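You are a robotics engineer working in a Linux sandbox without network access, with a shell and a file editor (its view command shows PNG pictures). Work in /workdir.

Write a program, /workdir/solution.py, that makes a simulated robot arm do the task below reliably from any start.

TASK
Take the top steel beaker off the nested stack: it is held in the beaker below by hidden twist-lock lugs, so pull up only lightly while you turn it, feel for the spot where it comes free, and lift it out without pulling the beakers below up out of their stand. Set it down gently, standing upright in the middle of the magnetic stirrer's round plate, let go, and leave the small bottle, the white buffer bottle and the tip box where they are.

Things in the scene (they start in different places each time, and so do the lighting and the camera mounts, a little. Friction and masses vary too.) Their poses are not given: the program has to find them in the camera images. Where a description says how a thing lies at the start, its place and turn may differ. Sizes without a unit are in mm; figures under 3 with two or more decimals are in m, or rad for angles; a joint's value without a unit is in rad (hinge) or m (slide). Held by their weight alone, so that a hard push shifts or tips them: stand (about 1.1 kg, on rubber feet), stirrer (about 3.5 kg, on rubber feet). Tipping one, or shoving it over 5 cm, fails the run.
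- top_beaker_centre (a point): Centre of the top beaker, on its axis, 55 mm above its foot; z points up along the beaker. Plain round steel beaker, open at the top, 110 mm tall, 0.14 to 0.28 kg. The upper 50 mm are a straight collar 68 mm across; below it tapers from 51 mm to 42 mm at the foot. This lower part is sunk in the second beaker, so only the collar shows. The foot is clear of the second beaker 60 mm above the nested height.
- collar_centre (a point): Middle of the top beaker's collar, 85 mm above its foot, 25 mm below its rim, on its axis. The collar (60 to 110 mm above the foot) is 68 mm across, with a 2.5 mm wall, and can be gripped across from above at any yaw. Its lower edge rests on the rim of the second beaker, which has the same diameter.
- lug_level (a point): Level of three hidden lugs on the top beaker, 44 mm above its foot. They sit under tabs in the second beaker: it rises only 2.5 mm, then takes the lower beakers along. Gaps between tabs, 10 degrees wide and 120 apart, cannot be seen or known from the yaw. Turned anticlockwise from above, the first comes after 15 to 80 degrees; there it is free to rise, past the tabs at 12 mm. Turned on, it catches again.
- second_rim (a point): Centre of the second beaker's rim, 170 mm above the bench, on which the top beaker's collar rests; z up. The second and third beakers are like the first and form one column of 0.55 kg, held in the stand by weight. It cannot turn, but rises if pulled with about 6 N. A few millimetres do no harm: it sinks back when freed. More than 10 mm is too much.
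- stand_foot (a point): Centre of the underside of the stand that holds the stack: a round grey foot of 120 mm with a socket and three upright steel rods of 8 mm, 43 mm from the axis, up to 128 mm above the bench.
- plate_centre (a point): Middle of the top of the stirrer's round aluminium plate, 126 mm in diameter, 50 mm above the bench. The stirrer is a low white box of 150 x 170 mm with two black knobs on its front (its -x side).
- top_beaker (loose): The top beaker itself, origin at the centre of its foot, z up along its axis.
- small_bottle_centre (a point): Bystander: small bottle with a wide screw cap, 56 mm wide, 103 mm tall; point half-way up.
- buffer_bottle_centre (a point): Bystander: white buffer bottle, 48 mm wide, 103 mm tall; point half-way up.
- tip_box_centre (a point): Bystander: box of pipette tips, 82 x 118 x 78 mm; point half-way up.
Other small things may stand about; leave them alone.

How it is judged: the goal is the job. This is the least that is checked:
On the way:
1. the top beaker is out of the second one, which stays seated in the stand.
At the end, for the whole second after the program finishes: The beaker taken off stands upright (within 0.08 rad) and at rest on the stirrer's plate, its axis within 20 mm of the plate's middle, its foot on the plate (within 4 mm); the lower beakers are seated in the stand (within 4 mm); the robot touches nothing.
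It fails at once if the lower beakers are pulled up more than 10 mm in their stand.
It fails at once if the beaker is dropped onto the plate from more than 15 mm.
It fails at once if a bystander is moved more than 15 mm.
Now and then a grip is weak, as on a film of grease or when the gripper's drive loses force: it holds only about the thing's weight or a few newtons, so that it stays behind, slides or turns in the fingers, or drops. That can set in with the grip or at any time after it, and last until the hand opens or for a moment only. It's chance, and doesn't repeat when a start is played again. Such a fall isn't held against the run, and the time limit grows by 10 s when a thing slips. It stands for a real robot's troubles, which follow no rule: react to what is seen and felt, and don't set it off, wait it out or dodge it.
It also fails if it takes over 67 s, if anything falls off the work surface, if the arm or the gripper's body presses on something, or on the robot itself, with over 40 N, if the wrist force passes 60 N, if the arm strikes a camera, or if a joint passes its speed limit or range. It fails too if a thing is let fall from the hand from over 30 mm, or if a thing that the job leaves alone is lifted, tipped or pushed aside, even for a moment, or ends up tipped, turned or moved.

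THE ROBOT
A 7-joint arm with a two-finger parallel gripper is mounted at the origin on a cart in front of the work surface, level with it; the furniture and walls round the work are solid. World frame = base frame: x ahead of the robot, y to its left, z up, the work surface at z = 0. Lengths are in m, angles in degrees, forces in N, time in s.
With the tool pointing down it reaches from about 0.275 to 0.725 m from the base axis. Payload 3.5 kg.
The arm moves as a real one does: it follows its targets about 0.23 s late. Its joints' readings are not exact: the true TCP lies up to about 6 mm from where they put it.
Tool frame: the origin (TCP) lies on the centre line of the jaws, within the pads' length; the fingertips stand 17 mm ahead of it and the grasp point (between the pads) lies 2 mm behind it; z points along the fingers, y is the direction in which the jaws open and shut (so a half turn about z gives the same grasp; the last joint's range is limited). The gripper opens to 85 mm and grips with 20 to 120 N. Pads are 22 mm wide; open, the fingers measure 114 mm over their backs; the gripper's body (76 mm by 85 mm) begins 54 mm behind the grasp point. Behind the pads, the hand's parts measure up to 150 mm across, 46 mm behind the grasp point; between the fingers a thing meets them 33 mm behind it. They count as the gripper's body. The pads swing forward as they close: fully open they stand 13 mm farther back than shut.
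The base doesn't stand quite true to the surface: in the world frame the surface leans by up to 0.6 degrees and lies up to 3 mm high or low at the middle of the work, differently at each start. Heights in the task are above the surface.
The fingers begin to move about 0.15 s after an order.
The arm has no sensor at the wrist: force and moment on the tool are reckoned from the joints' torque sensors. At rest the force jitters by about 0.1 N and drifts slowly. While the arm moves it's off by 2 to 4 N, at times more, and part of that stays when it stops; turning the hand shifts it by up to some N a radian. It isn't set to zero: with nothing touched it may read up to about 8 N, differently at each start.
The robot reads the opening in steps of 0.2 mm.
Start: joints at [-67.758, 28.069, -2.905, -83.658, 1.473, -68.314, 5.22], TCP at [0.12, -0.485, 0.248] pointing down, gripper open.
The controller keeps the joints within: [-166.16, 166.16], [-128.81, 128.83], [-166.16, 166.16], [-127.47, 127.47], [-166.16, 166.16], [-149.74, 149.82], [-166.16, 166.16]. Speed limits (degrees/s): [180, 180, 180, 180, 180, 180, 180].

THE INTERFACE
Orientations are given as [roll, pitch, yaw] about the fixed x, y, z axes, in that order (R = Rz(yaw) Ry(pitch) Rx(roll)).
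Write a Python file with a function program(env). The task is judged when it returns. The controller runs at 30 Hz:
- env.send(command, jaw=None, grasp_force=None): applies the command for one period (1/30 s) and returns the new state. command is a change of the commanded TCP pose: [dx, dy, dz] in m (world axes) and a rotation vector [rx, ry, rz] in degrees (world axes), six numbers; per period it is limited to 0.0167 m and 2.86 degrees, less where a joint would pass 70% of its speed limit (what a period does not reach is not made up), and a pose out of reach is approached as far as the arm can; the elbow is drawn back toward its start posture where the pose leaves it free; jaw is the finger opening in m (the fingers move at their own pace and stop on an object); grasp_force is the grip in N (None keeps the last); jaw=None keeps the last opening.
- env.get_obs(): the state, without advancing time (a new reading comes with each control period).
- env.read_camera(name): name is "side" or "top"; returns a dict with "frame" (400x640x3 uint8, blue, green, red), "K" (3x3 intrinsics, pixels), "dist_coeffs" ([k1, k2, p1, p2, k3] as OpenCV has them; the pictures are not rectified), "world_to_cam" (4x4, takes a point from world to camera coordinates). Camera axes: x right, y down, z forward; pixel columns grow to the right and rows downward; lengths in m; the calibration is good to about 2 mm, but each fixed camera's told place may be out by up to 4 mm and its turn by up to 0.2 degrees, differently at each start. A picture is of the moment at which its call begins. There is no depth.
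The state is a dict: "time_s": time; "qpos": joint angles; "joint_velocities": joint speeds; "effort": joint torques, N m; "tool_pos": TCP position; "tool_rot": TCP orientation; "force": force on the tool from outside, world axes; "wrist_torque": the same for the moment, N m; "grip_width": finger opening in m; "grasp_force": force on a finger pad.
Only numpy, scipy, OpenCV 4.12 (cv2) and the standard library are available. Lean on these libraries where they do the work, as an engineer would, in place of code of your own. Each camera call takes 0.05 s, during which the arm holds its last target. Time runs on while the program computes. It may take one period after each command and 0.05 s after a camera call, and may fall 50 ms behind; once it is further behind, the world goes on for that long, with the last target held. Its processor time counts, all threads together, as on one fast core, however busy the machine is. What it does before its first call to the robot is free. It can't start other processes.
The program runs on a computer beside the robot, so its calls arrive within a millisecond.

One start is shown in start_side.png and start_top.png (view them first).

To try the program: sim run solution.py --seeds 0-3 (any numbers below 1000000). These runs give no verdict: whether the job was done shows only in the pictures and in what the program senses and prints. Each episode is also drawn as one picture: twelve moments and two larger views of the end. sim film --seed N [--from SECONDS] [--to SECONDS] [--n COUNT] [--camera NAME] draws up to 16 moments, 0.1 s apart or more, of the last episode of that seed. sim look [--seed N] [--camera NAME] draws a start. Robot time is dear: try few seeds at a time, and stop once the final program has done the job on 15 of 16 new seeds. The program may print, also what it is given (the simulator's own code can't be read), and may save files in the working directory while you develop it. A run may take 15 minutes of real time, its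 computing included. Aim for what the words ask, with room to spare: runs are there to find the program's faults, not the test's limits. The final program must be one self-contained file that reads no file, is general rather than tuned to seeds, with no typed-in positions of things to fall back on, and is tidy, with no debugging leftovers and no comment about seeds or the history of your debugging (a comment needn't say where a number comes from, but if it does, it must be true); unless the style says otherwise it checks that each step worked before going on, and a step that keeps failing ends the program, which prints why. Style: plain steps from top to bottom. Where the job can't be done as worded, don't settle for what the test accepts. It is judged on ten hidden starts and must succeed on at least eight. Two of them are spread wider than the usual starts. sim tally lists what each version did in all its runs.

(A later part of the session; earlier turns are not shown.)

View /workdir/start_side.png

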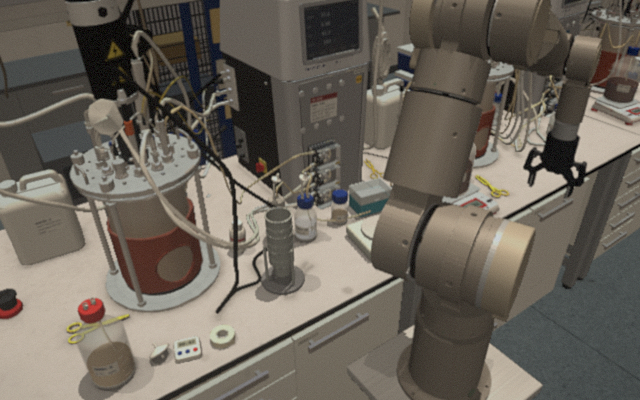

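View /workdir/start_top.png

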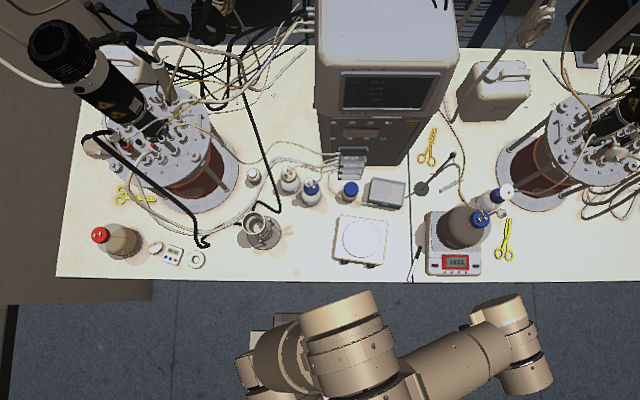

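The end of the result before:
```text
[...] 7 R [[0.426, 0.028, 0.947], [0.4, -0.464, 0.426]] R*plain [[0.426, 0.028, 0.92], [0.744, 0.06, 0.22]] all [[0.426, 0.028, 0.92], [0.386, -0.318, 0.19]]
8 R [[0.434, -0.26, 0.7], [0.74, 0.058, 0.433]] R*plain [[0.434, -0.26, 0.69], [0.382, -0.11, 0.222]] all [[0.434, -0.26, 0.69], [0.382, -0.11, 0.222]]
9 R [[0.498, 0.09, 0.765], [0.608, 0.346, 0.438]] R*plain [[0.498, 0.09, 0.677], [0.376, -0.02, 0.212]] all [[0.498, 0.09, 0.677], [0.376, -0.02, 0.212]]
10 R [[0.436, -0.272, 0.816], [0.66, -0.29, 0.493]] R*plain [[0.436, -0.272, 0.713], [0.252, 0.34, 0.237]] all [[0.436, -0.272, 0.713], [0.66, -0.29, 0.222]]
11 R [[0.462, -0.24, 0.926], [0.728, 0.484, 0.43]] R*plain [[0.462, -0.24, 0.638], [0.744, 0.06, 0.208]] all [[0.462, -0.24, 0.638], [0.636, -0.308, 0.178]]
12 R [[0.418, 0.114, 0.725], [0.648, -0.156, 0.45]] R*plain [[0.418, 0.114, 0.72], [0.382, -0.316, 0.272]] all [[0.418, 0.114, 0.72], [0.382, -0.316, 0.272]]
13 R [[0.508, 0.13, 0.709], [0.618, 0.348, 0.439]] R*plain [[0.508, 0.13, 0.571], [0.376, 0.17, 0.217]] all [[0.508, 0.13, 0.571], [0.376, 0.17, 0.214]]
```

```bash
cd /workdir; cat > solution.py <<'E'
"""Twist the top beaker out of the nested stack and stand it on the stirrer's plate."""
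from collections import deque

import cv2
import numpy as np
from scipy.spatial.transform import Rotation

RATE = 30                 # control periods per second
UP = np.array([0.0, 0.0, 1.0])

# Sizes of the things, m
BEAKER_HEIGHT = 0.110
COLLAR_WIDTH = 0.068
RIM_RADIUS = 0.0328       # middle of the collar's wall
STACK_TOP = 0.220
STAND_RADIUS = 0.060
PLATE_TOP = 0.050
PLATE_RADIUS = 0.0625

# The hand
OPEN = 0.085
GRIP_FORCE = 60
GRIP_DEPTH = 0.020        # TCP below the rim
TRAVEL_Z = 0.33
LIFT_OUT = 0.085          # the foot is clear after 60 mm


class Failure(Exception):
    """A step cannot be completed."""


# ---------------------------------------------------------------- vision

ANGLES = np.linspace(0, 2 * np.pi, 48, endpoint=False)
STEP = 0.002
XS = np.arange(0.24, 0.74, STEP)
YS = np.arange(-0.55, 0.55, STEP)


def take_picture(env, name="top"):
    """A camera's calibration with a denoised grey image in which the bench is about 1."""
    shots = [env.read_camera(name) for _ in range(3)]
    grey = np.mean([shot["frame"] for shot in shots], axis=(0, 3))
    return dict(shots[0], grey=(grey / np.percentile(grey, 85)).astype(np.float32))


def project(cam, points):
    """Pixel coordinates of world points."""
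    pose = cam["world_to_cam"]
    p = points @ pose[:3, :3].T + pose[:3, 3]
    n = p[..., :2] / p[..., 2:]
    k1, k2, _, _, k3 = cam["dist_coeffs"]
    r2 = (n ** 2).sum(-1, keepdims=True)
    n = n * (1 + r2 * (k1 + r2 * (k2 + r2 * k3)))
    return (n * np.diag(cam["K"])[:2] + cam["K"][:2, 2]).astype(np.float32)


def level_view(cam, image, z):
    """Returns at(r, a): the image at polar offset (r, a) from every grid point, at height z."""
    pad = 40
    x, y = np.meshgrid(XS[0] + STEP * np.arange(-pad, len(XS) + pad),
                       YS[0] + STEP * np.arange(-pad, len(YS) + pad), indexing="ij")
    pixels = project(cam, np.stack([x, y, np.full_like(x, z)], -1))
    plan = cv2.remap(image, pixels, None, cv2.INTER_CUBIC, borderMode=cv2.BORDER_REPLICATE)

    def at(r, a):
        centre = (pad + (len(YS) - 1) / 2 + r * np.sin(a) / STEP,
                  pad + (len(XS) - 1) / 2 + r * np.cos(a) / STEP)
        return cv2.getRectSubPix(plan, (len(YS), len(XS)), centre)
    return at


def ring_score(at, r, width, contrast):
    """How much of a thin ring is there: a bright one, or a dark one for negative contrast."""
    return sum(np.tanh((at(r, a) - (at(r - width, a) + at(r + width, a)) / 2) / contrast)
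               for a in ANGLES) / len(ANGLES)


def rim_score(cam, z):
    """Score for a beaker's bright rim at height z."""
    return ring_score(level_view(cam, np.log(cam["grey"] + 0.05), z), RIM_RADIUS, 0.0035, 0.25)


def best_place(score):
    i, j = np.unravel_index(score.argmax(), score.shape)
    return np.array([XS[i], YS[j]]), score[i, j]


def find_stack(cam):
    """A rim at the stack's height, straight above the stand's dark round foot."""
    at = level_view(cam, np.log(cam["grey"] + 0.05), 0.008)
    foot = sum(np.tanh((at(STAND_RADIUS + 0.003, a) - at(STAND_RADIUS - 0.003, a)) / 0.25)
               for a in ANGLES) / len(ANGLES)
    place, score = best_place(rim_score(cam, STACK_TOP) + 0.6 * foot)
    if score < 0.6:
        raise Failure("the stack is not to be seen")
    return place


def find_plate(cam):
    """A thin dark ring with a plain inside."""
    at = level_view(cam, cam["grey"], PLATE_TOP)
    plain = sum(np.exp(-np.abs(at(0.052, a) - at(0.020, a + 2)) / 0.05)
                for a in ANGLES) / len(ANGLES)
    place, score = best_place(ring_score(at, PLATE_RADIUS, 0.004, -0.02) * plain)
    if score < 0.28:
        raise Failure("the stirrer's plate is not to be seen")
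    return place


# ---------------------------------------------------------------- arm

def pointing_down(yaw):
    return Rotation.from_euler("xyz", [180, 0, yaw], degrees=True)


def bearing(place):
    return np.degrees(np.arctan2(place[1], place[0]))


class Arm:
    """Keeps the commanded pose and the last second of force readings."""

    def __init__(self, env):
        self.env = env
        self.state = env.get_obs()
        self.forces = deque([self.state["force"]], maxlen=RATE)
        self.take_pose_as_target()

    def take_pose_as_target(self):
        self.target = self.state["tool_pos"].copy()
        self.attitude = Rotation.from_euler("xyz", self.state["tool_rot"], degrees=True)

    def step(self, shift=(0, 0, 0), turn=(0, 0, 0), jaw=None, force=None):
        self.target = self.target + shift
        self.attitude = Rotation.from_rotvec(turn, degrees=True) * self.attitude
        self.state = self.env.send([*shift, *turn], jaw, force)
        self.forces.append(self.state["force"])

    def wait(self, seconds, jaw=None, force=None):
        for _ in range(round(seconds * RATE)):
            self.step(jaw=jaw, force=force)

    def move(self, position=None, attitude=None, speed=0.3):
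        """A smooth straight move; speed is the peak, in m/s."""
        shift = np.zeros(3) if position is None else np.asarray(position) - self.target
        turn = np.zeros(3) if attitude is None else \
            (attitude * self.attitude.inv()).as_rotvec(degrees=True)
        length = np.linalg.norm(shift)
        seconds = max(0.2, 1.5 * length / speed, np.sqrt(6 * length / 1.0),
                      1.5 * np.linalg.norm(turn) / 80)
        u = np.linspace(0, 1, int(seconds * RATE) + 2)
        for share in np.diff(u * u * (3 - 2 * u)):
            self.step(shift * share, turn * share)

    def move_to_height(self, z, speed=0.3):
        self.move([*self.target[:2], z], speed=speed)

    def creep(self, z, speed, stop):
        """Goes straight up or down to z. If stop() turns true, halts there and returns True."""
        count = int(abs(z - self.target[2]) / speed * RATE) + 1
        shift = UP * (z - self.target[2]) / count
        for _ in range(count):
            self.step(shift)
            if stop():
                self.step(UP * (self.z - self.target[2]))
                return True
        return False

    def force(self, count=1):
        """Mean of the last few force readings."""
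        return np.mean(list(self.forces)[-count:], axis=0)

    def upward_jump(self):
        """How far the upward force stands above its level of the last second."""
        return self.force()[2] - np.median([f[2] for f in self.forces])

    def holds_collar(self):
        return abs(self.state["grip_width"] - COLLAR_WIDTH) < 0.005

    @property
    def z(self):
        return self.state["tool_pos"][2]

    @property
    def jaw_axis(self):
        return self.attitude.apply([0, 1, 0])


# ---------------------------------------------------------------- steps

def straddle(arm, place, rim_z, yaw):
    """Lowers the open fingers round a collar, trying to either side if one lands on the rim."""
    attitude = pointing_down(yaw)
    for sidestep in (0, 0.007, -0.007):
        arm.move([*place, rim_z + 0.020] + sidestep * attitude.apply([0, 1, 0]), attitude)
        arm.wait(0.4)
        if not arm.creep(rim_z - GRIP_DEPTH, 0.02, lambda: arm.upward_jump() > 4):
            return
        arm.move_to_height(rim_z + 0.020)
    raise Failure("the fingers keep landing on the rim")


def centre_by_touch(arm):
    """Closes slowly until one pad touches the collar, and centres the hand along the jaw axis."""
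    arm.wait(0.5)
    offset = 0.0
    for jaw in np.r_[np.arange(OPEN, COLLAR_WIDTH + 0.001, -0.0005), [COLLAR_WIDTH + 0.001] * 6]:
        untouched = arm.force(4)
        arm.step(jaw=jaw, force=20)
        if arm.state["grasp_force"] > 0.05:
            slack = (arm.state["grip_width"] - COLLAR_WIDTH) / 2
            arm.wait(0.2)
            offset = slack * np.sign((arm.force(5) - untouched) @ arm.jaw_axis)
            break
    arm.step(jaw=OPEN)
    arm.move(arm.target + offset * arm.jaw_axis)
    return offset


def grip(arm):
    """Grips the collar. Returns the upward force that the empty hand read."""
    arm.wait(0.5)
    empty = arm.force(6)[2]
    for jaw in np.arange(OPEN, COLLAR_WIDTH - 0.004, -0.0015):
        arm.step(jaw=jaw, force=GRIP_FORCE)
    arm.wait(0.4, jaw=0.05)
    return empty


def turn_to_gap(arm):
    """Turns anticlockwise until the lower beakers' weight comes off the lugs.

    Returns the upward force just before that, or None if it never came off."""
    for _ in range(260):
        hanging = np.median([f[2] for f in list(arm.forces)[-12:]])
        arm.step(turn=UP * 0.5)
        if arm.force()[2] - hanging > 2.5:
            arm.wait(0.4)
            return hanging
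    return None


def twist_out(arm, empty):
    """Frees the gripped beaker and lifts it clear. Returns False if the grip needs renewing."""
    start = arm.target[2]
    caught = empty - 5.5      # more than one beaker's weight, less than the whole stack's
    if arm.creep(start + 0.008, 0.004, lambda: arm.force(2)[2] < caught):
        arm.move_to_height(arm.target[2] + 0.0012)
        arm.wait(0.5)
        hanging = turn_to_gap(arm)
        if hanging is None:
            return False
        caught = hanging + 1.5

    def snagged():
        return arm.force(2)[2] < caught or not arm.holds_collar()

    return not (arm.creep(start + 0.020, 0.012, snagged)
                or arm.creep(start + LIFT_OUT, 0.05, snagged))


def set_down(arm, expected_z):
    """Lowers the beaker until the plate carries it."""
    def landed():
        return arm.upward_jump() > 3

    arm.move_to_height(expected_z + 0.035, speed=0.2)
    arm.wait(0.3)
    return (arm.creep(expected_z + 0.008, 0.018, landed)
            or arm.creep(expected_z - 0.020, 0.006, landed))


def do_job(env):
    # Find the stack and the plate while the arm is out of the camera's way.
    cam = take_picture(env)
    stack_seen = find_stack(cam)
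    plate_seen = find_plate(cam)
    print("stack at", stack_seen.round(3), "plate at", plate_seen.round(3))

    # Rise; the reading settles on the commanded pose once the arm has moved.
    arm = Arm(env)
    arm.move_to_height(TRAVEL_Z)
    arm.wait(0.5)
    arm.take_pose_as_target()
    lookout, lookout_attitude = arm.target, arm.attitude

    # Put the fingers round the collar and find its axis by touch, in two directions.
    grip_yaw = bearing(stack_seen) - 50
    arm.move([*stack_seen, TRAVEL_Z], pointing_down(grip_yaw + 90), speed=0.45)
    straddle(arm, stack_seen, STACK_TOP, grip_yaw + 90)
    centre_by_touch(arm)
    arm.move(attitude=pointing_down(grip_yaw))
    centre_by_touch(arm)
    stack = arm.target[:2]
    plate = plate_seen + stack - stack_seen
    print("collar felt", ((stack - stack_seen) * 1000).round(1), "mm from where it was seen")

    # Grip, pull lightly, turn to the gap and lift out; grip anew if it slips or catches.
    for _ in range(4):
        if twist_out(arm, grip(arm)):
            break
        print("the beaker did not come out: gripping anew")
        arm.wait(0.5, jaw=OPEN)
        arm.move_to_height(STACK_TOP + 0.030)
        straddle(arm, stack, STACK_TOP, grip_yaw)
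    else:
        raise Failure("the beaker does not come out of the stack")

    # Carry it over and set it down.
    arm.move([*plate, arm.target[2]])
    if not arm.holds_collar() or not set_down(arm, PLATE_TOP + BEAKER_HEIGHT - GRIP_DEPTH):
        raise Failure("the beaker was lost on the way")
    print("landed at", arm.z)
    arm.wait(0.3)
    arm.wait(0.5, jaw=OPEN)

    # Withdraw and look at the result.
    arm.move_to_height(TRAVEL_Z)
    arm.move(lookout, lookout_attitude, speed=0.45)
    arm.wait(0.3)
    place, score = best_place(rim_score(take_picture(env), PLATE_TOP + BEAKER_HEIGHT)
                              * (np.hypot(XS[:, None] - plate_seen[0], YS - plate_seen[1]) < 0.06))
    print("rim", score, (place - plate_seen) * 1000)


def program(env):
    try:
        do_job(env)
    except Failure as why:
        print("Stopped:", why)
E
cat > wrap.py <<'E'

import pickle as _pk, sys as _sys
_program=program
class _E:
    def __init__(s,env): s.e=env;s.L=[];s.C=[];s.jaw=.085
    def get_obs(s): return s.e.get_obs()
    def read_camera(s,n):
        c=s.e.read_camera(n);s.C.append((n,s.e.get_obs()['time_s'],c));return c
    def send(s,c,jaw=None,f=None):
        o=s.e.send(c,jaw,f);fr=_sys._getframe(1);a=fr.f_locals['self'];names=[]
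        while fr and fr.f_code.co_name not in('do_job','program'): names.append(fr.f_code.co_name);fr=fr.f_back
        if jaw is not None:s.jaw=jaw
        s.L.append(dict(o,cmd=a.target.copy(),cyaw=o['tool_rot'][2],jaw=s.jaw,tag='.'.join(n[:6] for n in names[:0:-1][:2])));return o
def program(env):
    e=_E(env)
    try:_program(e)
    finally:
        k='%05d'%(int(abs(e.C[0][2]['world_to_cam'][0,3])*1e9)%100000);print('log',k)
        _pk.dump(e.L,open(f'R/{k}.pkl','wb'));_pk.dump(e.C,open(f'R/{k}_c.pkl','wb'))
E
mkdir -p R; cat > go.sh <<'E'
cat solution.py wrap.py > dev.py; sim run dev.py --seeds $1
E
sh go.sh 1-4
```

```text
seed 1: ran (30.48 s, 0.15 s of it while the program computed)
  peaks (forces smoothed over 0.04 s; joint_speed as a share of its limit): {'wrist_N': 8.0, 'joint_speed': 0.39}
  printed:
    stack at [ 0.508 -0.244] plate at [0.464 0.076]
    collar felt [-2.1  8.4] mm from where it was seen
    landed at 0.14106303598213496
    rim 0.72317487 [-2.  2.]
    log 49512
seed 2: ran (34.23 s, 0.23 s of it while the program computed)
  peaks (forces smoothed over 0.04 s; joint_speed as a share of its limit): {'wrist_N': 8.46, 'joint_speed': 0.39}
  printed:
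    stack at [0.526 0.104] plate at [ 0.46  -0.194]
    collar felt [-0.7 -3.8] mm from where it was seen
    landed at 0.1390378670015342
    rim 0.7242226 [-2.  0.]
    log 93887
seed 3: ran (33.47 s, 0.17 s of it while the program computed)
  peaks (forces smoothed over 0.04 s; joint_speed as a share of its limit): {'wrist_N': 8.11, 'joint_speed': 0.41}
  printed:
    stack at [ 0.488 -0.226] plate at [0.426 0.074]
    collar felt [ 1.9 -0.9] mm from where it was seen
    landed at 0.14141583317779297
    rim 0.7130413 [-4. -2.]
    log 67934
seed 4: ran (34.38 s, 0.22 s of it while the program computed)
  peaks (forces smoothed over 0.04 s; joint_speed as a share of its limit): {'wrist_N': 10.06, 'joint_speed': 0.39}
  printed:
    stack at [0.504 0.202] plate at [ 0.394 -0.156]
    collar felt [ 6.9 -0.5] mm from where it was seen
    landed at 0.14245273286988283
    rim 0.57124406 [0. 2.]
    log 64932
seed 1 drawn, picture: /workdir/pics/film_21_1.png
seed 2 drawn, picture: /workdir/pics/film_21_2.png
seed 3 drawn, picture: /workdir/pics/film_21_3.png
seed 4 drawn, picture: /workdir/pics/film_21_4.png
4 run
```

```bash
cd /workdir; python3 pl.py R/49512.pkl 5 27
```

View /workdir/m.png

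View /workdir/pics/film_21_4.png

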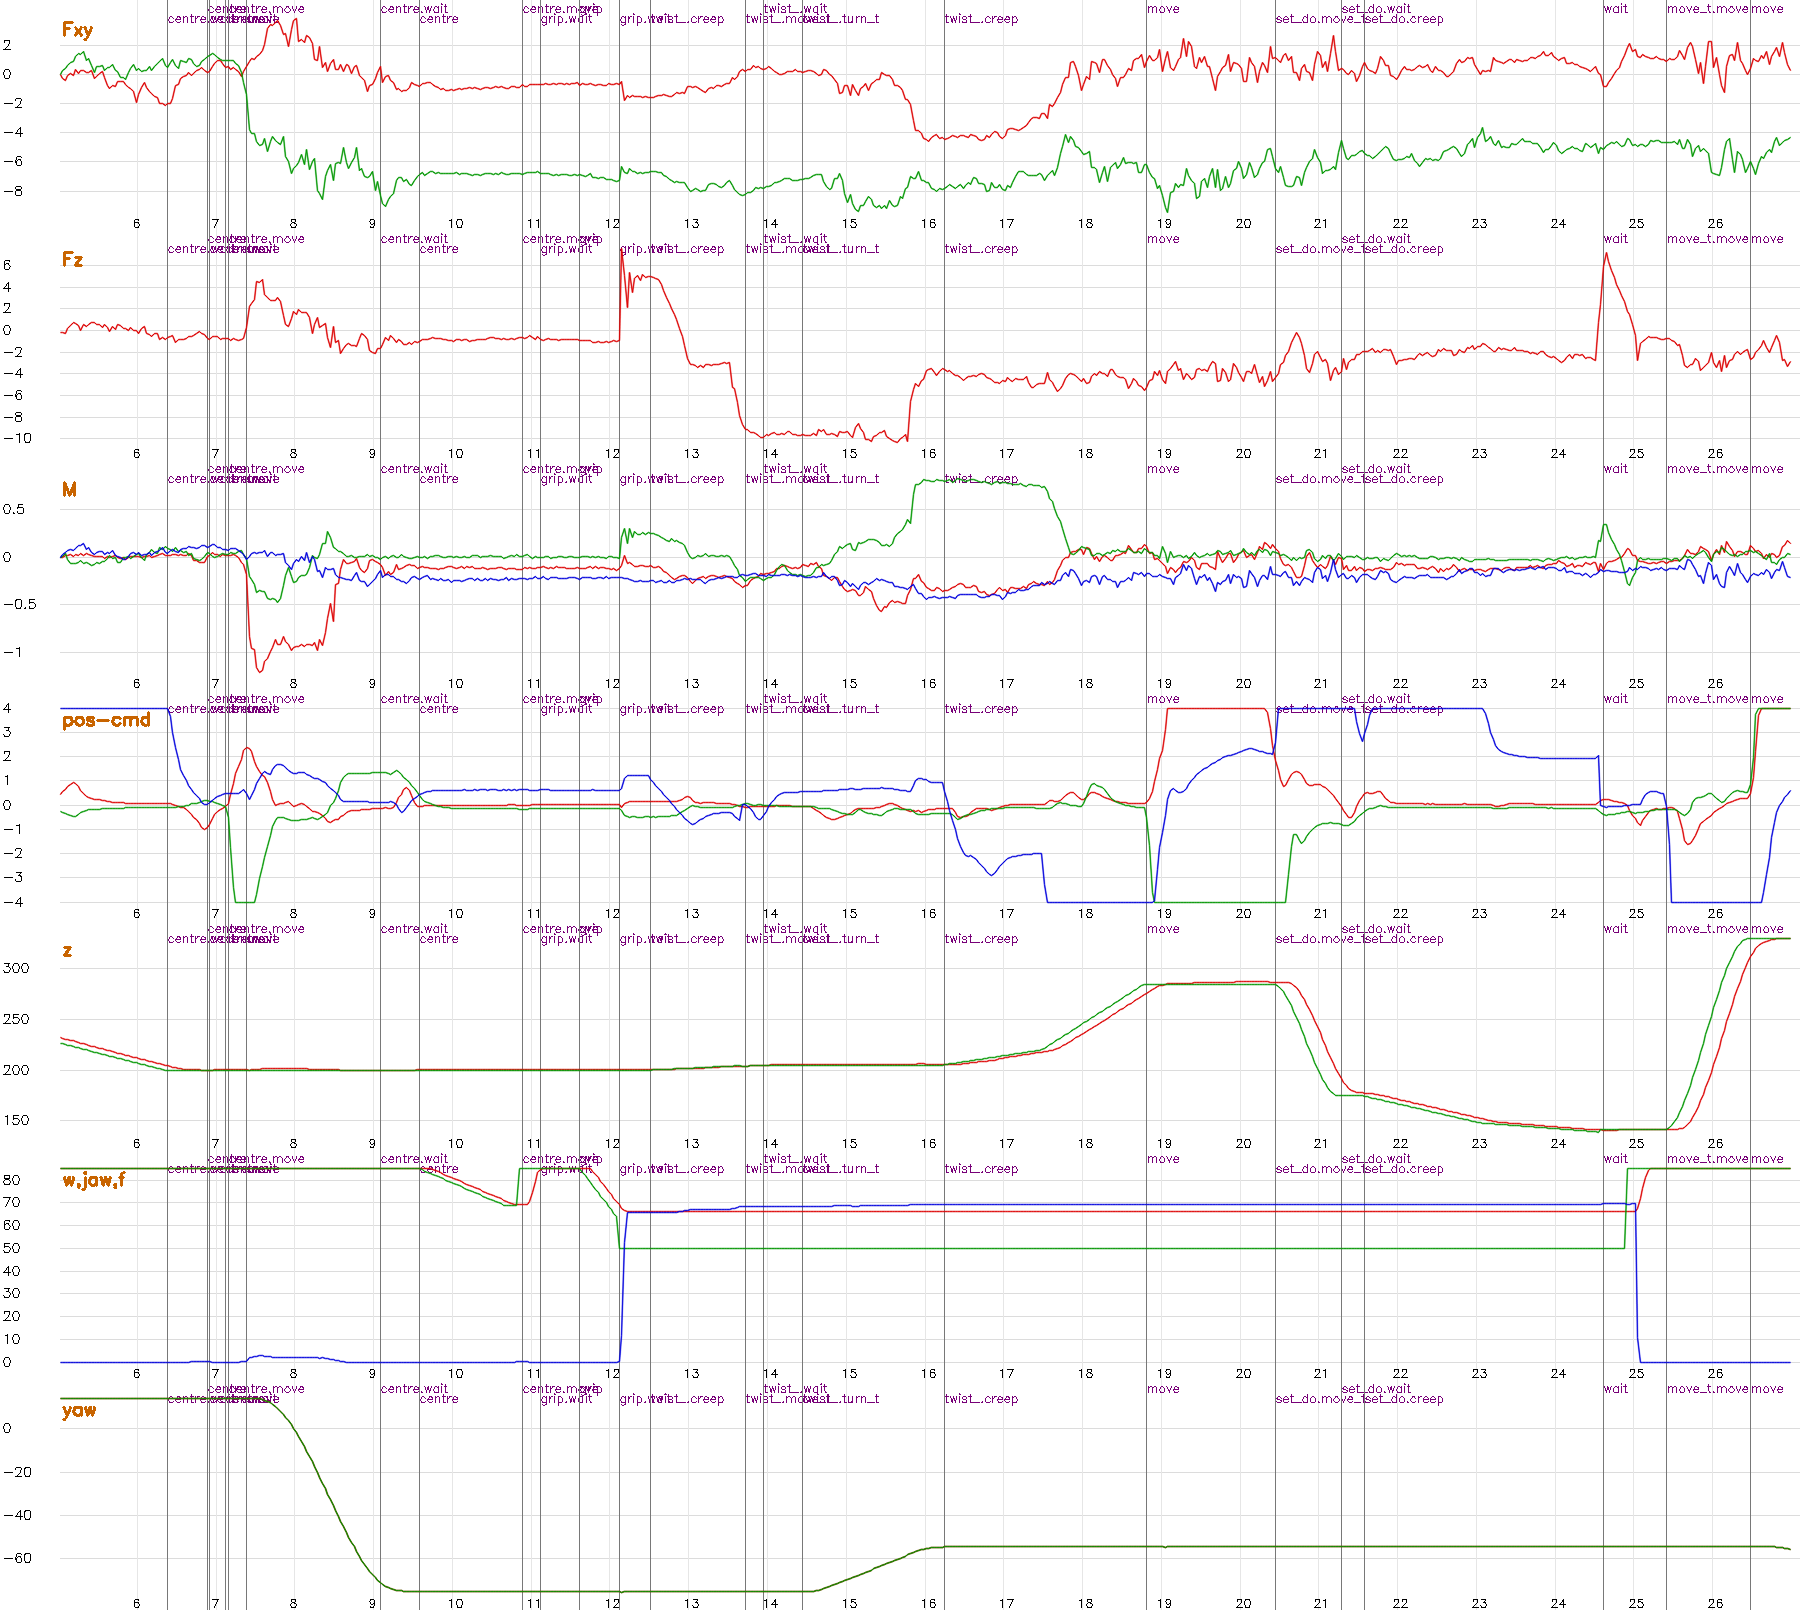

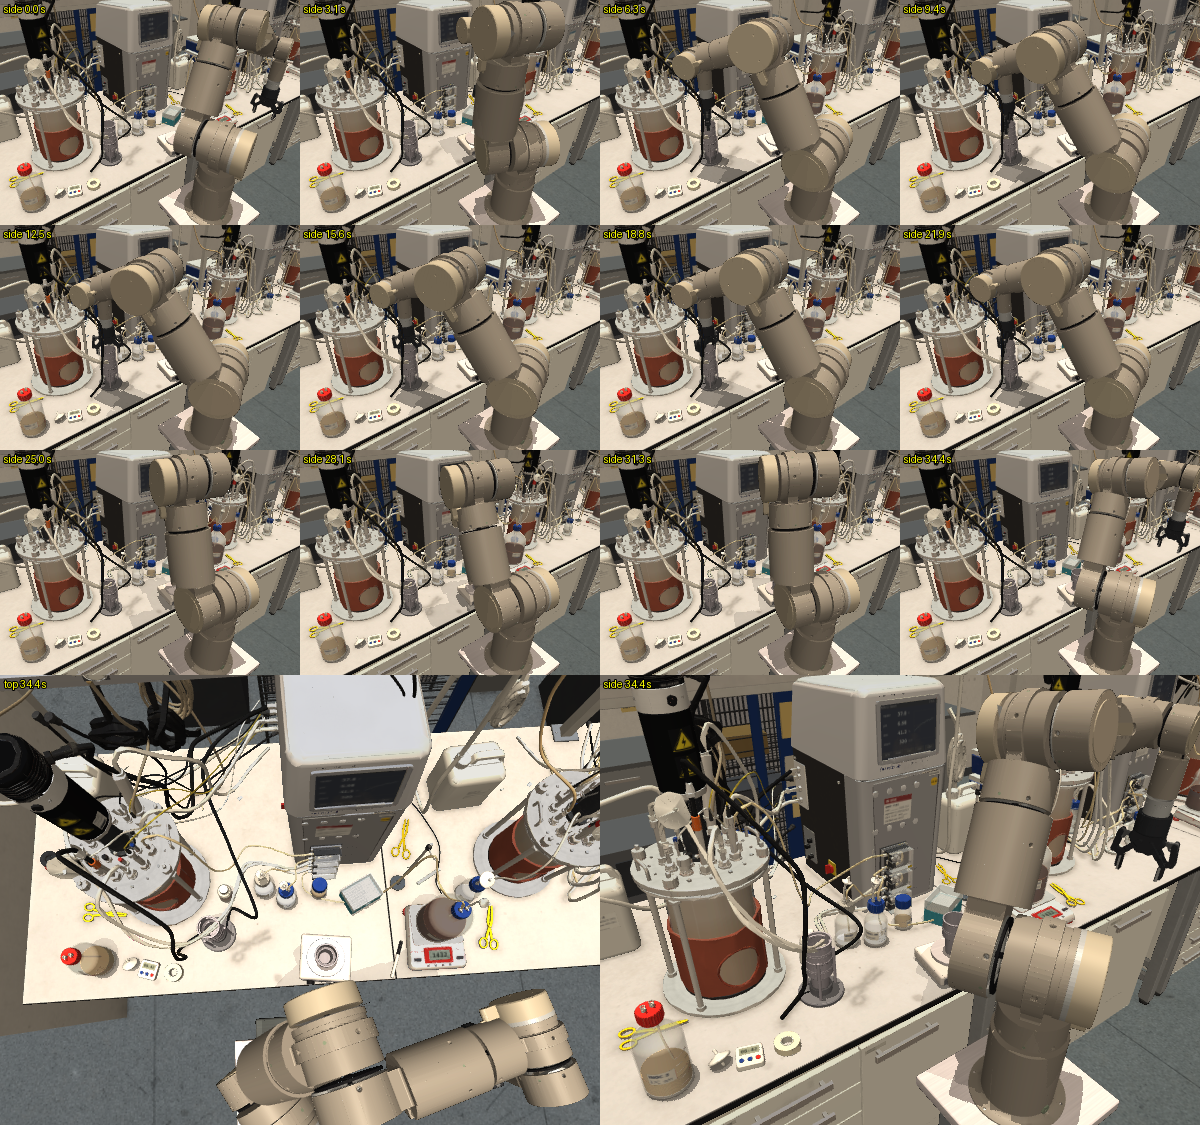

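```bash
cd /workdir; cat > dump.py <<'E'
import pickle,numpy as np,sys
np.set_printoptions(precision=2,suppress=True,linewidth=200)
L=pickle.load(open(f'R/{sys.argv[1]}.pkl','rb'))
for l in [l for l in L if float(sys.argv[2])<l['time_s']<float(sys.argv[3])][::int(sys.argv[4])]:
    print('%.2f'%l['time_s'],l['tag'],'%.1f %.1f %.2f'%(l['jaw']*1e3,l['grip_width']*1e3,l['grasp_force']),l['force'],l['wrist_torque'],l['tool_pos']*1e3,l['tool_rot'][2].round(1))
E
python3 dump.py 49512 5.5 8.8 2
python3 - <<'E'
import pickle,numpy as np,solution as S,cv2
for k in ('49512','93887','67934','64932'):
    C=pickle.load(open(f'R/{k}_c.pkl','rb'))
    def pic(cs):
        g=np.mean([c[2]['frame'] for c in cs],axis=(0,3));return dict(cs[0][2],grey=(g/np.percentile(g,85)).astype('f4'))
    a,b=pic(C[:3]),pic(C[-3:])
    print(k,S.best_place(S.rim_score(a,.22)),S.best_place(S.rim_score(b,.17)*(np.hypot(S.XS[:,None]-S.find_stack(a)[0],S.YS-S.find_stack(a)[1])<.05)))
E
```

```text
5.52 stradd.creep 85.0 85.3 0.00 [1.51 4.03 0.57] [ 0.11 -0.09  0.35] [ 508.21 -244.17  221.77] 14.3
5.58 stradd.creep 85.0 85.3 0.00 [1.18 3.82 0.54] [ 0.09 -0.08  0.32] [ 508.17 -244.16  220.41] 14.3
5.65 stradd.creep 85.0 85.3 0.00 [ 0.48  4.   -0.1 ] [ 0.1  -0.    0.33] [ 508.13 -244.14  219.05] 14.3
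5.72 stradd.creep 85.0 85.3 0.00 [0.57 3.79 0.12] [ 0.12 -0.03  0.31] [ 508.11 -244.13  217.71] 14.3
5.78 stradd.creep 85.0 85.3 0.00 [0.93 3.28 0.48] [ 0.09 -0.08  0.29] [ 508.09 -244.13  216.36] 14.3
5.85 stradd.creep 85.0 85.3 0.00 [0.75 3.2  0.18] [ 0.08 -0.03  0.27] [ 508.08 -244.12  215.02] 14.3
5.92 stradd.creep 85.0 85.3 0.00 [0.42 3.92 0.25] [ 0.11 -0.04  0.33] [ 508.07 -244.12  213.68] 14.3
5.98 stradd.creep 85.0 85.3 0.00 [-0.49  3.77  0.06] [0.11 0.   0.32] [ 508.07 -244.12  212.34] 14.3
6.05 stradd.creep 85.0 85.3 0.00 [0.54 3.72 0.17] [ 0.1  -0.03  0.3 ] [ 508.06 -244.12  211.01] 14.3
6.12 stradd.creep 85.0 85.3 0.00 [ 0.51  3.81 -0.28] [0.11 0.   0.32] [ 508.06 -244.12  209.67] 14.3
6.18 stradd.creep 85.0 85.3 0.00 [ 0.08  3.77 -0.5 ] [0.1  0.05 0.31] [ 508.05 -244.12  208.34] 14.3
6.25 stradd.creep 85.0 85.3 0.00 [-0.18  4.3  -0.24] [0.12 0.02 0.35] [ 508.05 -244.11  207.  ] 14.3
6.32 stradd.creep 85.0 85.3 0.00 [-0.6   4.62 -0.64] [0.14 0.05 0.39] [ 508.05 -244.12  205.67] 14.3
6.38 centre.wait 85.0 85.3 0.00 [-0.61  4.   -0.59] [0.12 0.06 0.33] [ 508.05 -244.12  204.33] 14.3
6.45 centre.wait 85.0 85.3 0.00 [-0.21  4.53 -0.47] [0.13 0.04 0.37] [ 508.04 -244.11  203.01] 14.3
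6.52 centre.wait 85.0 85.3 0.00 [ 0.71  3.94 -0.81] [0.12 0.04 0.34] [ 507.95 -244.07  201.87] 14.3
6.58 centre.wait 85.0 85.3 0.00 [ 1.24  4.4  -0.83] [0.12 0.02 0.38] [ 507.9  -244.06  201.22] 14.3
6.65 centre.wait 85.0 85.3 0.00 [ 1.53  4.65 -0.56] [ 0.14 -0.    0.4 ] [ 507.73 -244.01  200.81] 14.4
6.72 centre.wait 85.0 85.3 0.13 [ 1.46  4.27 -0.41] [ 0.07 -0.04  0.39] [ 507.5  -243.94  200.5 ] 14.4
6.78 centre.wait 85.0 85.3 0.17 [ 1.78  4.11 -0.1 ] [ 0.05 -0.06  0.39] [ 507.25 -243.9   200.27] 14.4
6.85 centre.wait 85.0 85.3 0.19 [ 1.67  4.57 -0.4 ] [ 0.05 -0.02  0.42] [ 507.   -243.81  200.03] 14.4
6.92 centre.wait 85.0 85.3 0.00 [ 1.65  4.81 -0.84] [0.11 0.01 0.4 ] [ 507.22 -243.84  200.1 ] 14.3
6.98 centre.wait 85.0 85.3 0.00 [ 2.16  4.91 -0.57] [ 0.13 -0.03  0.42] [ 507.59 -243.9   200.28] 14.4
7.05 centre.wait 85.0 85.0 0.00 [ 2.38  4.55 -0.85] [0.11 0.   0.39] [ 507.81 -243.99  200.41] 14.4
7.12 centre 85.0 85.0 0.00 [ 1.93  4.5  -0.71] [0.12 0.   0.37] [ 507.92 -244.05  200.45] 14.3
7.18 centre.move 85.0 85.0 0.00 [ 1.79  4.45 -0.89] [0.12 0.02 0.38] [ 508.   -244.09  200.48] 14.3
7.25 centre.move 85.0 85.0 0.00 [ 1.76  4.27 -0.81] [0.12 0.01 0.38] [ 508.01 -244.07  200.49] 14.3
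7.32 centre.move 85.0 85.0 0.17 [ 1.29  3.63 -0.78] [0.05 0.05 0.34] [ 507.86 -243.59  200.57] 14.3
7.38 move 85.0 85.0 0.29 [1.97 2.15 0.25] [-0.08 -0.04  0.26] [ 508.24 -242.3   200.47] 14.4
7.45 move 85.0 85.0 2.19 [ 2.52 -0.55  2.49] [-0.85 -0.26  0.33] [ 508.05 -240.76  200.4 ] 14.4
7.52 move 85.0 85.0 2.59 [ 2.63 -1.1   4.54] [-1.06 -0.4   0.33] [ 507.43 -239.3   200.88] 14.3
7.58 move 85.0 85.0 2.65 [ 3.08 -1.29  4.68] [-1.09 -0.39  0.34] [ 507.08 -238.15  201.3 ] 13.8
7.65 move 85.0 85.0 2.43 [ 4.6  -1.76  3.08] [-0.97 -0.46  0.3 ] [ 506.78 -237.31  201.28] 12.9
7.72 move 85.0 85.0 2.19 [ 4.76 -0.78  2.76] [-0.84 -0.46  0.34] [ 506.1  -236.51  201.45] 11.5
7.78 move 85.0 85.0 2.13 [ 5.12 -1.17  3.08] [-0.82 -0.51  0.31] [ 505.86 -236.14  201.65] 9.5
7.85 move 85.0 85.0 1.92 [ 4.16 -0.77  1.38] [-0.73 -0.32  0.33] [ 505.94 -236.14  201.65] 6.9
7.92 move 85.0 85.0 2.07 [ 3.33 -2.48  0.35] [-0.82 -0.13  0.2 ] [ 505.98 -236.19  201.44] 3.8
7.98 move 85.0 85.0 2.03 [ 5.13 -2.96  1.72] [-0.85 -0.3   0.23] [ 505.79 -236.25  201.31] 0.3
8.05 move 85.0 85.0 1.99 [ 3.65 -2.53  1.94] [-0.84 -0.24  0.24] [ 505.89 -236.24  201.35] -3.7
8.12 move 85.0 85.0 1.98 [ 3.58 -2.67  1.72] [-0.83 -0.22  0.25] [ 505.87 -236.21  201.32] -8.0
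8.18 move 85.0 85.0 1.87 [ 3.98 -3.03  1.2 ] [-0.82 -0.14  0.23] [ 505.7  -236.16  201.21] -12.7
8.25 move 85.0 85.0 1.95 [ 2.44 -2.27  0.61] [-0.8  -0.03  0.26] [ 505.58 -236.16  201.11] -17.5
8.32 move 85.0 85.0 1.73 [ 3.31 -4.65  0.33] [-0.76  0.    0.15] [ 505.5  -236.15  201.06] -22.5
8.38 move 85.0 85.0 1.70 [ 2.22 -3.54  0.62] [-0.69  0.12  0.18] [ 505.3  -236.01  200.92] -27.7
8.45 move 85.0 85.0 1.31 [ 2.18 -2.66 -1.59] [-0.39  0.18  0.16] [ 505.14 -235.63  200.67] -32.8
8.52 move 85.0 85.0 0.55 [ 1.77 -2.63 -1.07] [-0.19  0.07  0.11] [ 505.24 -235.32  200.52] -38.0
8.58 move 85.0 85.0 0.31 [ 2.1 -2.6 -2.1] [-0.03  0.03  0.08] [ 505.37 -234.7   200.23] -43.0
8.65 move 85.0 85.0 0.00 [ 2.07 -2.53 -1.25] [ 0.04 -0.02  0.06] [ 505.53 -234.36  200.14] -47.9
8.72 move 85.0 85.0 0.00 [ 1.51 -2.51 -1.41] [ 0.04 -0.    0.05] [ 505.62 -234.3   200.16] -52.5
8.78 move 85.0 85.0 0.00 [ 2.03 -1.49 -1.5 ] [ 0.09 -0.03  0.13] [ 505.63 -234.32  200.16] -56.9
49512 (array([ 0.508, -0.244]), np.float32(0.7994183)) (array([ 0.508, -0.242]), np.float32(0.46397886))
93887 (array([0.526, 0.104]), np.float32(0.8497153)) (array([0.526, 0.104]), np.float32(0.66779286))
67934 (array([ 0.488, -0.226]), np.float32(0.8111027)) (array([ 0.474, -0.224]), np.float32(0.4808191))
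64932 (array([0.504, 0.202]), np.float32(0.85055655)) (array([0.504, 0.204]), np.float32(0.5216808))
```

```bash
cd /workdir; python3 - <<'E'
s=open('solution.py').read()
a=s.index('def centre_by_touch');b=s.index('def grip(arm)')
s=s[:a]+'''def feel_offset(arm):
    """How far the collar lies off centre along the jaw axis, by closing until a pad meets it."""
    arm.wait(0.5)
    untouched, slack, push = arm.force(4), None, 0.0
    nearly_shut = COLLAR_WIDTH + 0.001
    for jaw in np.r_[np.arange(OPEN, nearly_shut, -0.0005), [nearly_shut] * 8]:
        arm.step(jaw=jaw, force=20)
        if slack is None and arm.state["grasp_force"] < 0.05:
            untouched = arm.force(4)
            continue
        if slack is None:
            slack = (arm.state["grip_width"] - COLLAR_WIDTH) / 2
        push = (arm.force(3) - untouched) @ arm.jaw_axis
        if abs(push) > 1.0:
            break
    arm.step(jaw=OPEN)
    print("   felt", slack, push)
    return 0.0 if slack is None else slack * np.sign(push)


def centre_by_touch(arm, along):
    """Shifts the hand in the given direction until the collar is midway between the pads."""
    for _ in range(4):
        offset = feel_offset(arm)
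        arm.move(arm.target + along * offset / (along @ arm.jaw_axis))
        if abs(offset) < 0.002:
            return
    raise Failure("the hand cannot be centred on the collar")


'''+s[b:]
s=s.replace('''    arm.move([*stack_seen, TRAVEL_Z], pointing_down(grip_yaw + 90), speed=0.45)
    straddle(arm, stack_seen, STACK_TOP, grip_yaw + 90)
    centre_by_touch(arm)
    arm.move(attitude=pointing_down(grip_yaw))
    centre_by_touch(arm)
''','''    arm.move([*stack_seen, TRAVEL_Z], pointing_down(grip_yaw + 60), speed=0.45)
    straddle(arm, stack_seen, STACK_TOP, grip_yaw + 60)
    centre_by_touch(arm, arm.jaw_axis)
    across = np.cross(UP, arm.jaw_axis)
    arm.move(attitude=pointing_down(grip_yaw))
    centre_by_touch(arm, across)
''').replace('''    arm.wait(0.5)
    arm.take_pose''','''    arm.wait(0.8)
    arm.take_pose''')
open('solution.py','w').write(s)
E
sh go.sh 1,5,6,7,8,9 | grep -v drawn; sim tally
```

```text
seed 1: ran (39.47 s, 0.2 s of it while the program computed)
  peaks (forces smoothed over 0.04 s; joint_speed as a share of its limit): {'wrist_N': 7.98, 'joint_speed': 0.38}
  printed:
    stack at [ 0.508 -0.244] plate at [0.464 0.076]
       felt 0.006586999999999996 1.194290177219588
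       felt 0.002353999999999995 -0.1823810627757891
       felt 0.0005279999999999938 0.09916936734006365
       felt 0.0040969999999999965 -1.1916826206812252
       felt 0.0018559999999999965 0.48228218058936817
    collar felt [ 1.2 -5.3] mm from where it was seen
    landed at 0.1405799626163164
    rim 0.7347986 [-2.  0.]
    log 49512
seed 5: ran (40.46 s, 0.26 s of it while the program computed)
  peaks (forces smoothed over 0.04 s; joint_speed as a share of its limit): {'wrist_N': 9.56, 'joint_speed': 0.39}
  printed:
    stack at [ 0.53  -0.348] plate at [0.46  0.074]
       felt 0.004345999999999996 1.2294290310738454
       felt 0.0018559999999999965 -0.4020301914470469
       felt 0.0040969999999999965 -1.0453625527927537
       felt 0.0021049999999999958 0.4828755124826687
       felt 0.0018559999999999965 -0.3845417000597237
    collar felt [ 3.1 -4. ] mm from where it was seen
    landed at 0.14398947041963878
    rim 0.8888139 [ 0. -4.]
    log 21083
seed 6: ran (37.03 s, 0.19 s of it while the program computed)
  peaks (forces smoothed over 0.04 s; joint_speed as a share of its limit): {'wrist_N': 10.11, 'joint_speed': 0.38}
  printed:
    stack at [0.444 0.084] plate at [ 0.418 -0.134]
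       felt 0.002602999999999994 1.5003935077667252
       felt 0.0018559999999999965 -0.4297079605443659
       felt 0.0006109999999999935 -0.24350708697678272
    collar felt [ 0.9 -0.4] mm from where it was seen
    landed at 0.14035594506158483
    rim 0.57815254 [2. 2.]
    log 38068
seed 7: ran (15.75 s, 0.1 s of it while the program computed)
  peaks (forces smoothed over 0.04 s; joint_speed as a share of its limit): {'wrist_N': 4.91, 'joint_speed': 0.19}
  printed:
    stack at [ 0.442 -0.258] plate at [0.426 0.028]
       felt 0.004594999999999995 1.174014289737215
       felt 0.002353999999999995 -0.9488729714726647
       felt 0.002602999999999994 1.0196891344857426
       felt 0.0031009999999999996 -0.12266963105933729
    Stopped: the hand cannot be centred on the collar
    log 82941
seed 8: ran (19.81 s, 0.12 s of it while the program computed)
  peaks (forces smoothed over 0.04 s; joint_speed as a share of its limit): {'wrist_N': 4.64, 'joint_speed': 0.37}
  printed:
    stack at [0.41  0.148] plate at [ 0.434 -0.26 ]
       felt 0.0018559999999999965 0.9761044425340776
       felt 0.0038479999999999973 -1.027557211363351
       felt 0.002353999999999995 0.4066310787134723
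       felt 0.002353999999999995 0.15605573086723992
       felt 0.0028519999999999934 -1.176878259532017
    Stopped: the hand cannot be centred on the collar
    log 82652
seed 9: ran (15.75 s, 0.13 s of it while the program computed)
  peaks (forces smoothed over 0.04 s; joint_speed as a share of its limit): {'wrist_N': 3.71, 'joint_speed': 0.22}
  printed:
    stack at [ 0.434 -0.164] plate at [0.498 0.09 ]
       felt 0.004594999999999995 1.0788335957429502
       felt 0.002353999999999995 -0.5459730291799195
       felt 0.002602999999999994 1.070721557824193
       felt 0.0028519999999999934 -0.2931969295051795
    Stopped: the hand cannot be centred on the collar
    log 61564
6 run
version 1, cap.py: 1 runs, on seeds 0; peak wrist force 0 N, highest fall 0 mm, largest shift of a thing to be left alone 0 mm
version 2, cap.py: 14 runs, on seeds 0-13; peak wrist force 0 N, highest fall 0 mm, largest shift of a thing to be left alone 0 mm
version 3, e1.py: 1 runs, on seeds 0; peak wrist force 9 N, highest fall 0 mm, largest shift of a thing to be left alone 1 mm
version 4, e2.py: 1 runs, on seeds 5; peak wrist force 15 N, highest fall 0 mm, largest shift of a thing to be left alone 8 mm
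version 5, dev.py: 4 runs, on seeds 1-4; peak wrist force 10 N, highest fall 0 mm, largest shift of a thing to be left alone 3 mm
version 6, dev.py: 6 runs, on seeds 1,5-9; peak wrist force 10 N, highest fall 0 mm, largest shift of a thing to be left alone 0 mm
The program as it stands hasn't run.
```

```bash
cd /workdir; python3 - <<'E'
s=open('solution.py').read()
a=s.index('    for _ in range(4):\n        offset = feel');b=s.index('    raise Failure("the hand cannot')
s=s[:a]+'''    for attempt in range(4):
        offset = feel_offset(arm)
        within_play = abs(offset) < 0.0035    # the collar itself shifts about 2 mm when touched
        if attempt == 0 or not within_play:
            arm.move(arm.target + along * offset / (along @ arm.jaw_axis))
        if within_play:
            return
'''+s[b:]
s=s.replace('''    print("   felt", slack, push)''','''    print("   felt %.1f %.1f" % ((slack or 0) * 1000, push))''')
open('solution.py','w').write(s)
E
sh go.sh 7-14 | grep -v drawn
```

```text
seed 7: ran (33.69 s, 0.23 s of it while the program computed)
  peaks (forces smoothed over 0.04 s; joint_speed as a share of its limit): {'wrist_N': 11.76, 'joint_speed': 0.39}
  printed:
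    stack at [ 0.442 -0.258] plate at [0.426 0.028]
       felt 4.6 1.2
       felt 2.4 -1.0
       felt 1.6 -0.2
    collar felt [ 0.1 -5. ] mm from where it was seen
    landed at 0.14286846806115355
    rim 0.62281334 [-2. -2.]
    log 82941
seed 8: ran (34.33 s, 0.16 s of it while the program computed)
  peaks (forces smoothed over 0.04 s; joint_speed as a share of its limit): {'wrist_N': 10.62, 'joint_speed': 0.37}
  printed:
    stack at [0.41  0.148] plate at [ 0.434 -0.26 ]
       felt 1.9 0.9
       felt 3.8 -1.0
       felt 2.4 0.3
    collar felt [4.8 0.6] mm from where it was seen
    landed at 0.14106619880093887
    rim 0.70217896 [2. 4.]
    log 82652
seed 9: ran (35.98 s, 0.21 s of it while the program computed)
  peaks (forces smoothed over 0.04 s; joint_speed as a share of its limit): {'wrist_N': 8.36, 'joint_speed': 0.38}
  printed:
    stack at [ 0.434 -0.164] plate at [0.498 0.09 ]
       felt 4.6 1.1
       felt 2.4 -0.5
       felt 1.9 1.1
    collar felt [-3.  -4.1] mm from where it was seen
    landed at 0.13940367343537108
    rim 0.7868971 [ 0. -2.]
    log 61564
seed 10: ran (34.8 s, 0.2 s of it while the program computed)
  peaks (forces smoothed over 0.04 s; joint_speed as a share of its limit): {'wrist_N': 8.76, 'joint_speed': 0.38}
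  printed:
    stack at [0.51  0.138] plate at [ 0.436 -0.272]
       felt 2.1 1.2
       felt 1.9 -0.5
    collar felt [ 2.8 -1. ] mm from where it was seen
    landed at 0.14002631613810557
    rim 0.6925821 [2. 4.]
    log 72287
seed 11: ran (32.95 s, 0.18 s of it while the program computed)
  peaks (forces smoothed over 0.04 s; joint_speed as a share of its limit): {'wrist_N': 11.41, 'joint_speed': 0.37}
  printed:
    stack at [0.428 0.074] plate at [ 0.462 -0.24 ]
       felt 2.4 1.1
       felt 8.5 -1.3
       felt 1.4 0.6
    collar felt [10.   1.1] mm from where it was seen
    landed at 0.14207041588956856
    rim 0.7024257 [4. 6.]
    log 17748
seed 12: ran (35.28 s, 0.15 s of it while the program computed)
  peaks (forces smoothed over 0.04 s; joint_speed as a share of its limit): {'wrist_N': 8.14, 'joint_speed': 0.43}
  printed:
    stack at [ 0.48 -0.21] plate at [0.418 0.114]
       felt 4.8 1.0
       felt 1.6 -0.6
       felt 4.3 -1.3
       felt 1.9 0.1
    collar felt [ 3.7 -5.9] mm from where it was seen
    landed at 0.1418915748141788
    rim 0.8061444 [ 0. -4.]
    log 26406
seed 13: ran (32.99 s, 0.19 s of it while the program computed)
  peaks (forces smoothed over 0.04 s; joint_speed as a share of its limit): {'wrist_N': 7.32, 'joint_speed': 0.38}
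  printed:
    stack at [ 0.448 -0.134] plate at [0.508 0.13 ]
       felt 1.9 1.4
       felt 1.4 0.1
    collar felt [-1.8 -1.7] mm from where it was seen
    landed at 0.14116306502449927
    rim 0.58728653 [-2.  0.]
    log 36358
seed 14: ran (36.6 s, 0.2 s of it while the program computed)
  peaks (forces smoothed over 0.04 s; joint_speed as a share of its limit): {'wrist_N': 7.86, 'joint_speed': 0.38}
  printed:
    stack at [ 0.508 -0.12 ] plate at [0.47  0.118]
       felt 7.1 1.2
       felt 1.6 -0.5
       felt 4.6 -1.0
       felt 2.4 0.5
    collar felt [ 4.9 -7.4] mm from where it was seen
    landed at 0.13938869917132785
    rim 0.8079376 [-2.  0.]
    log 07738
8 run
```

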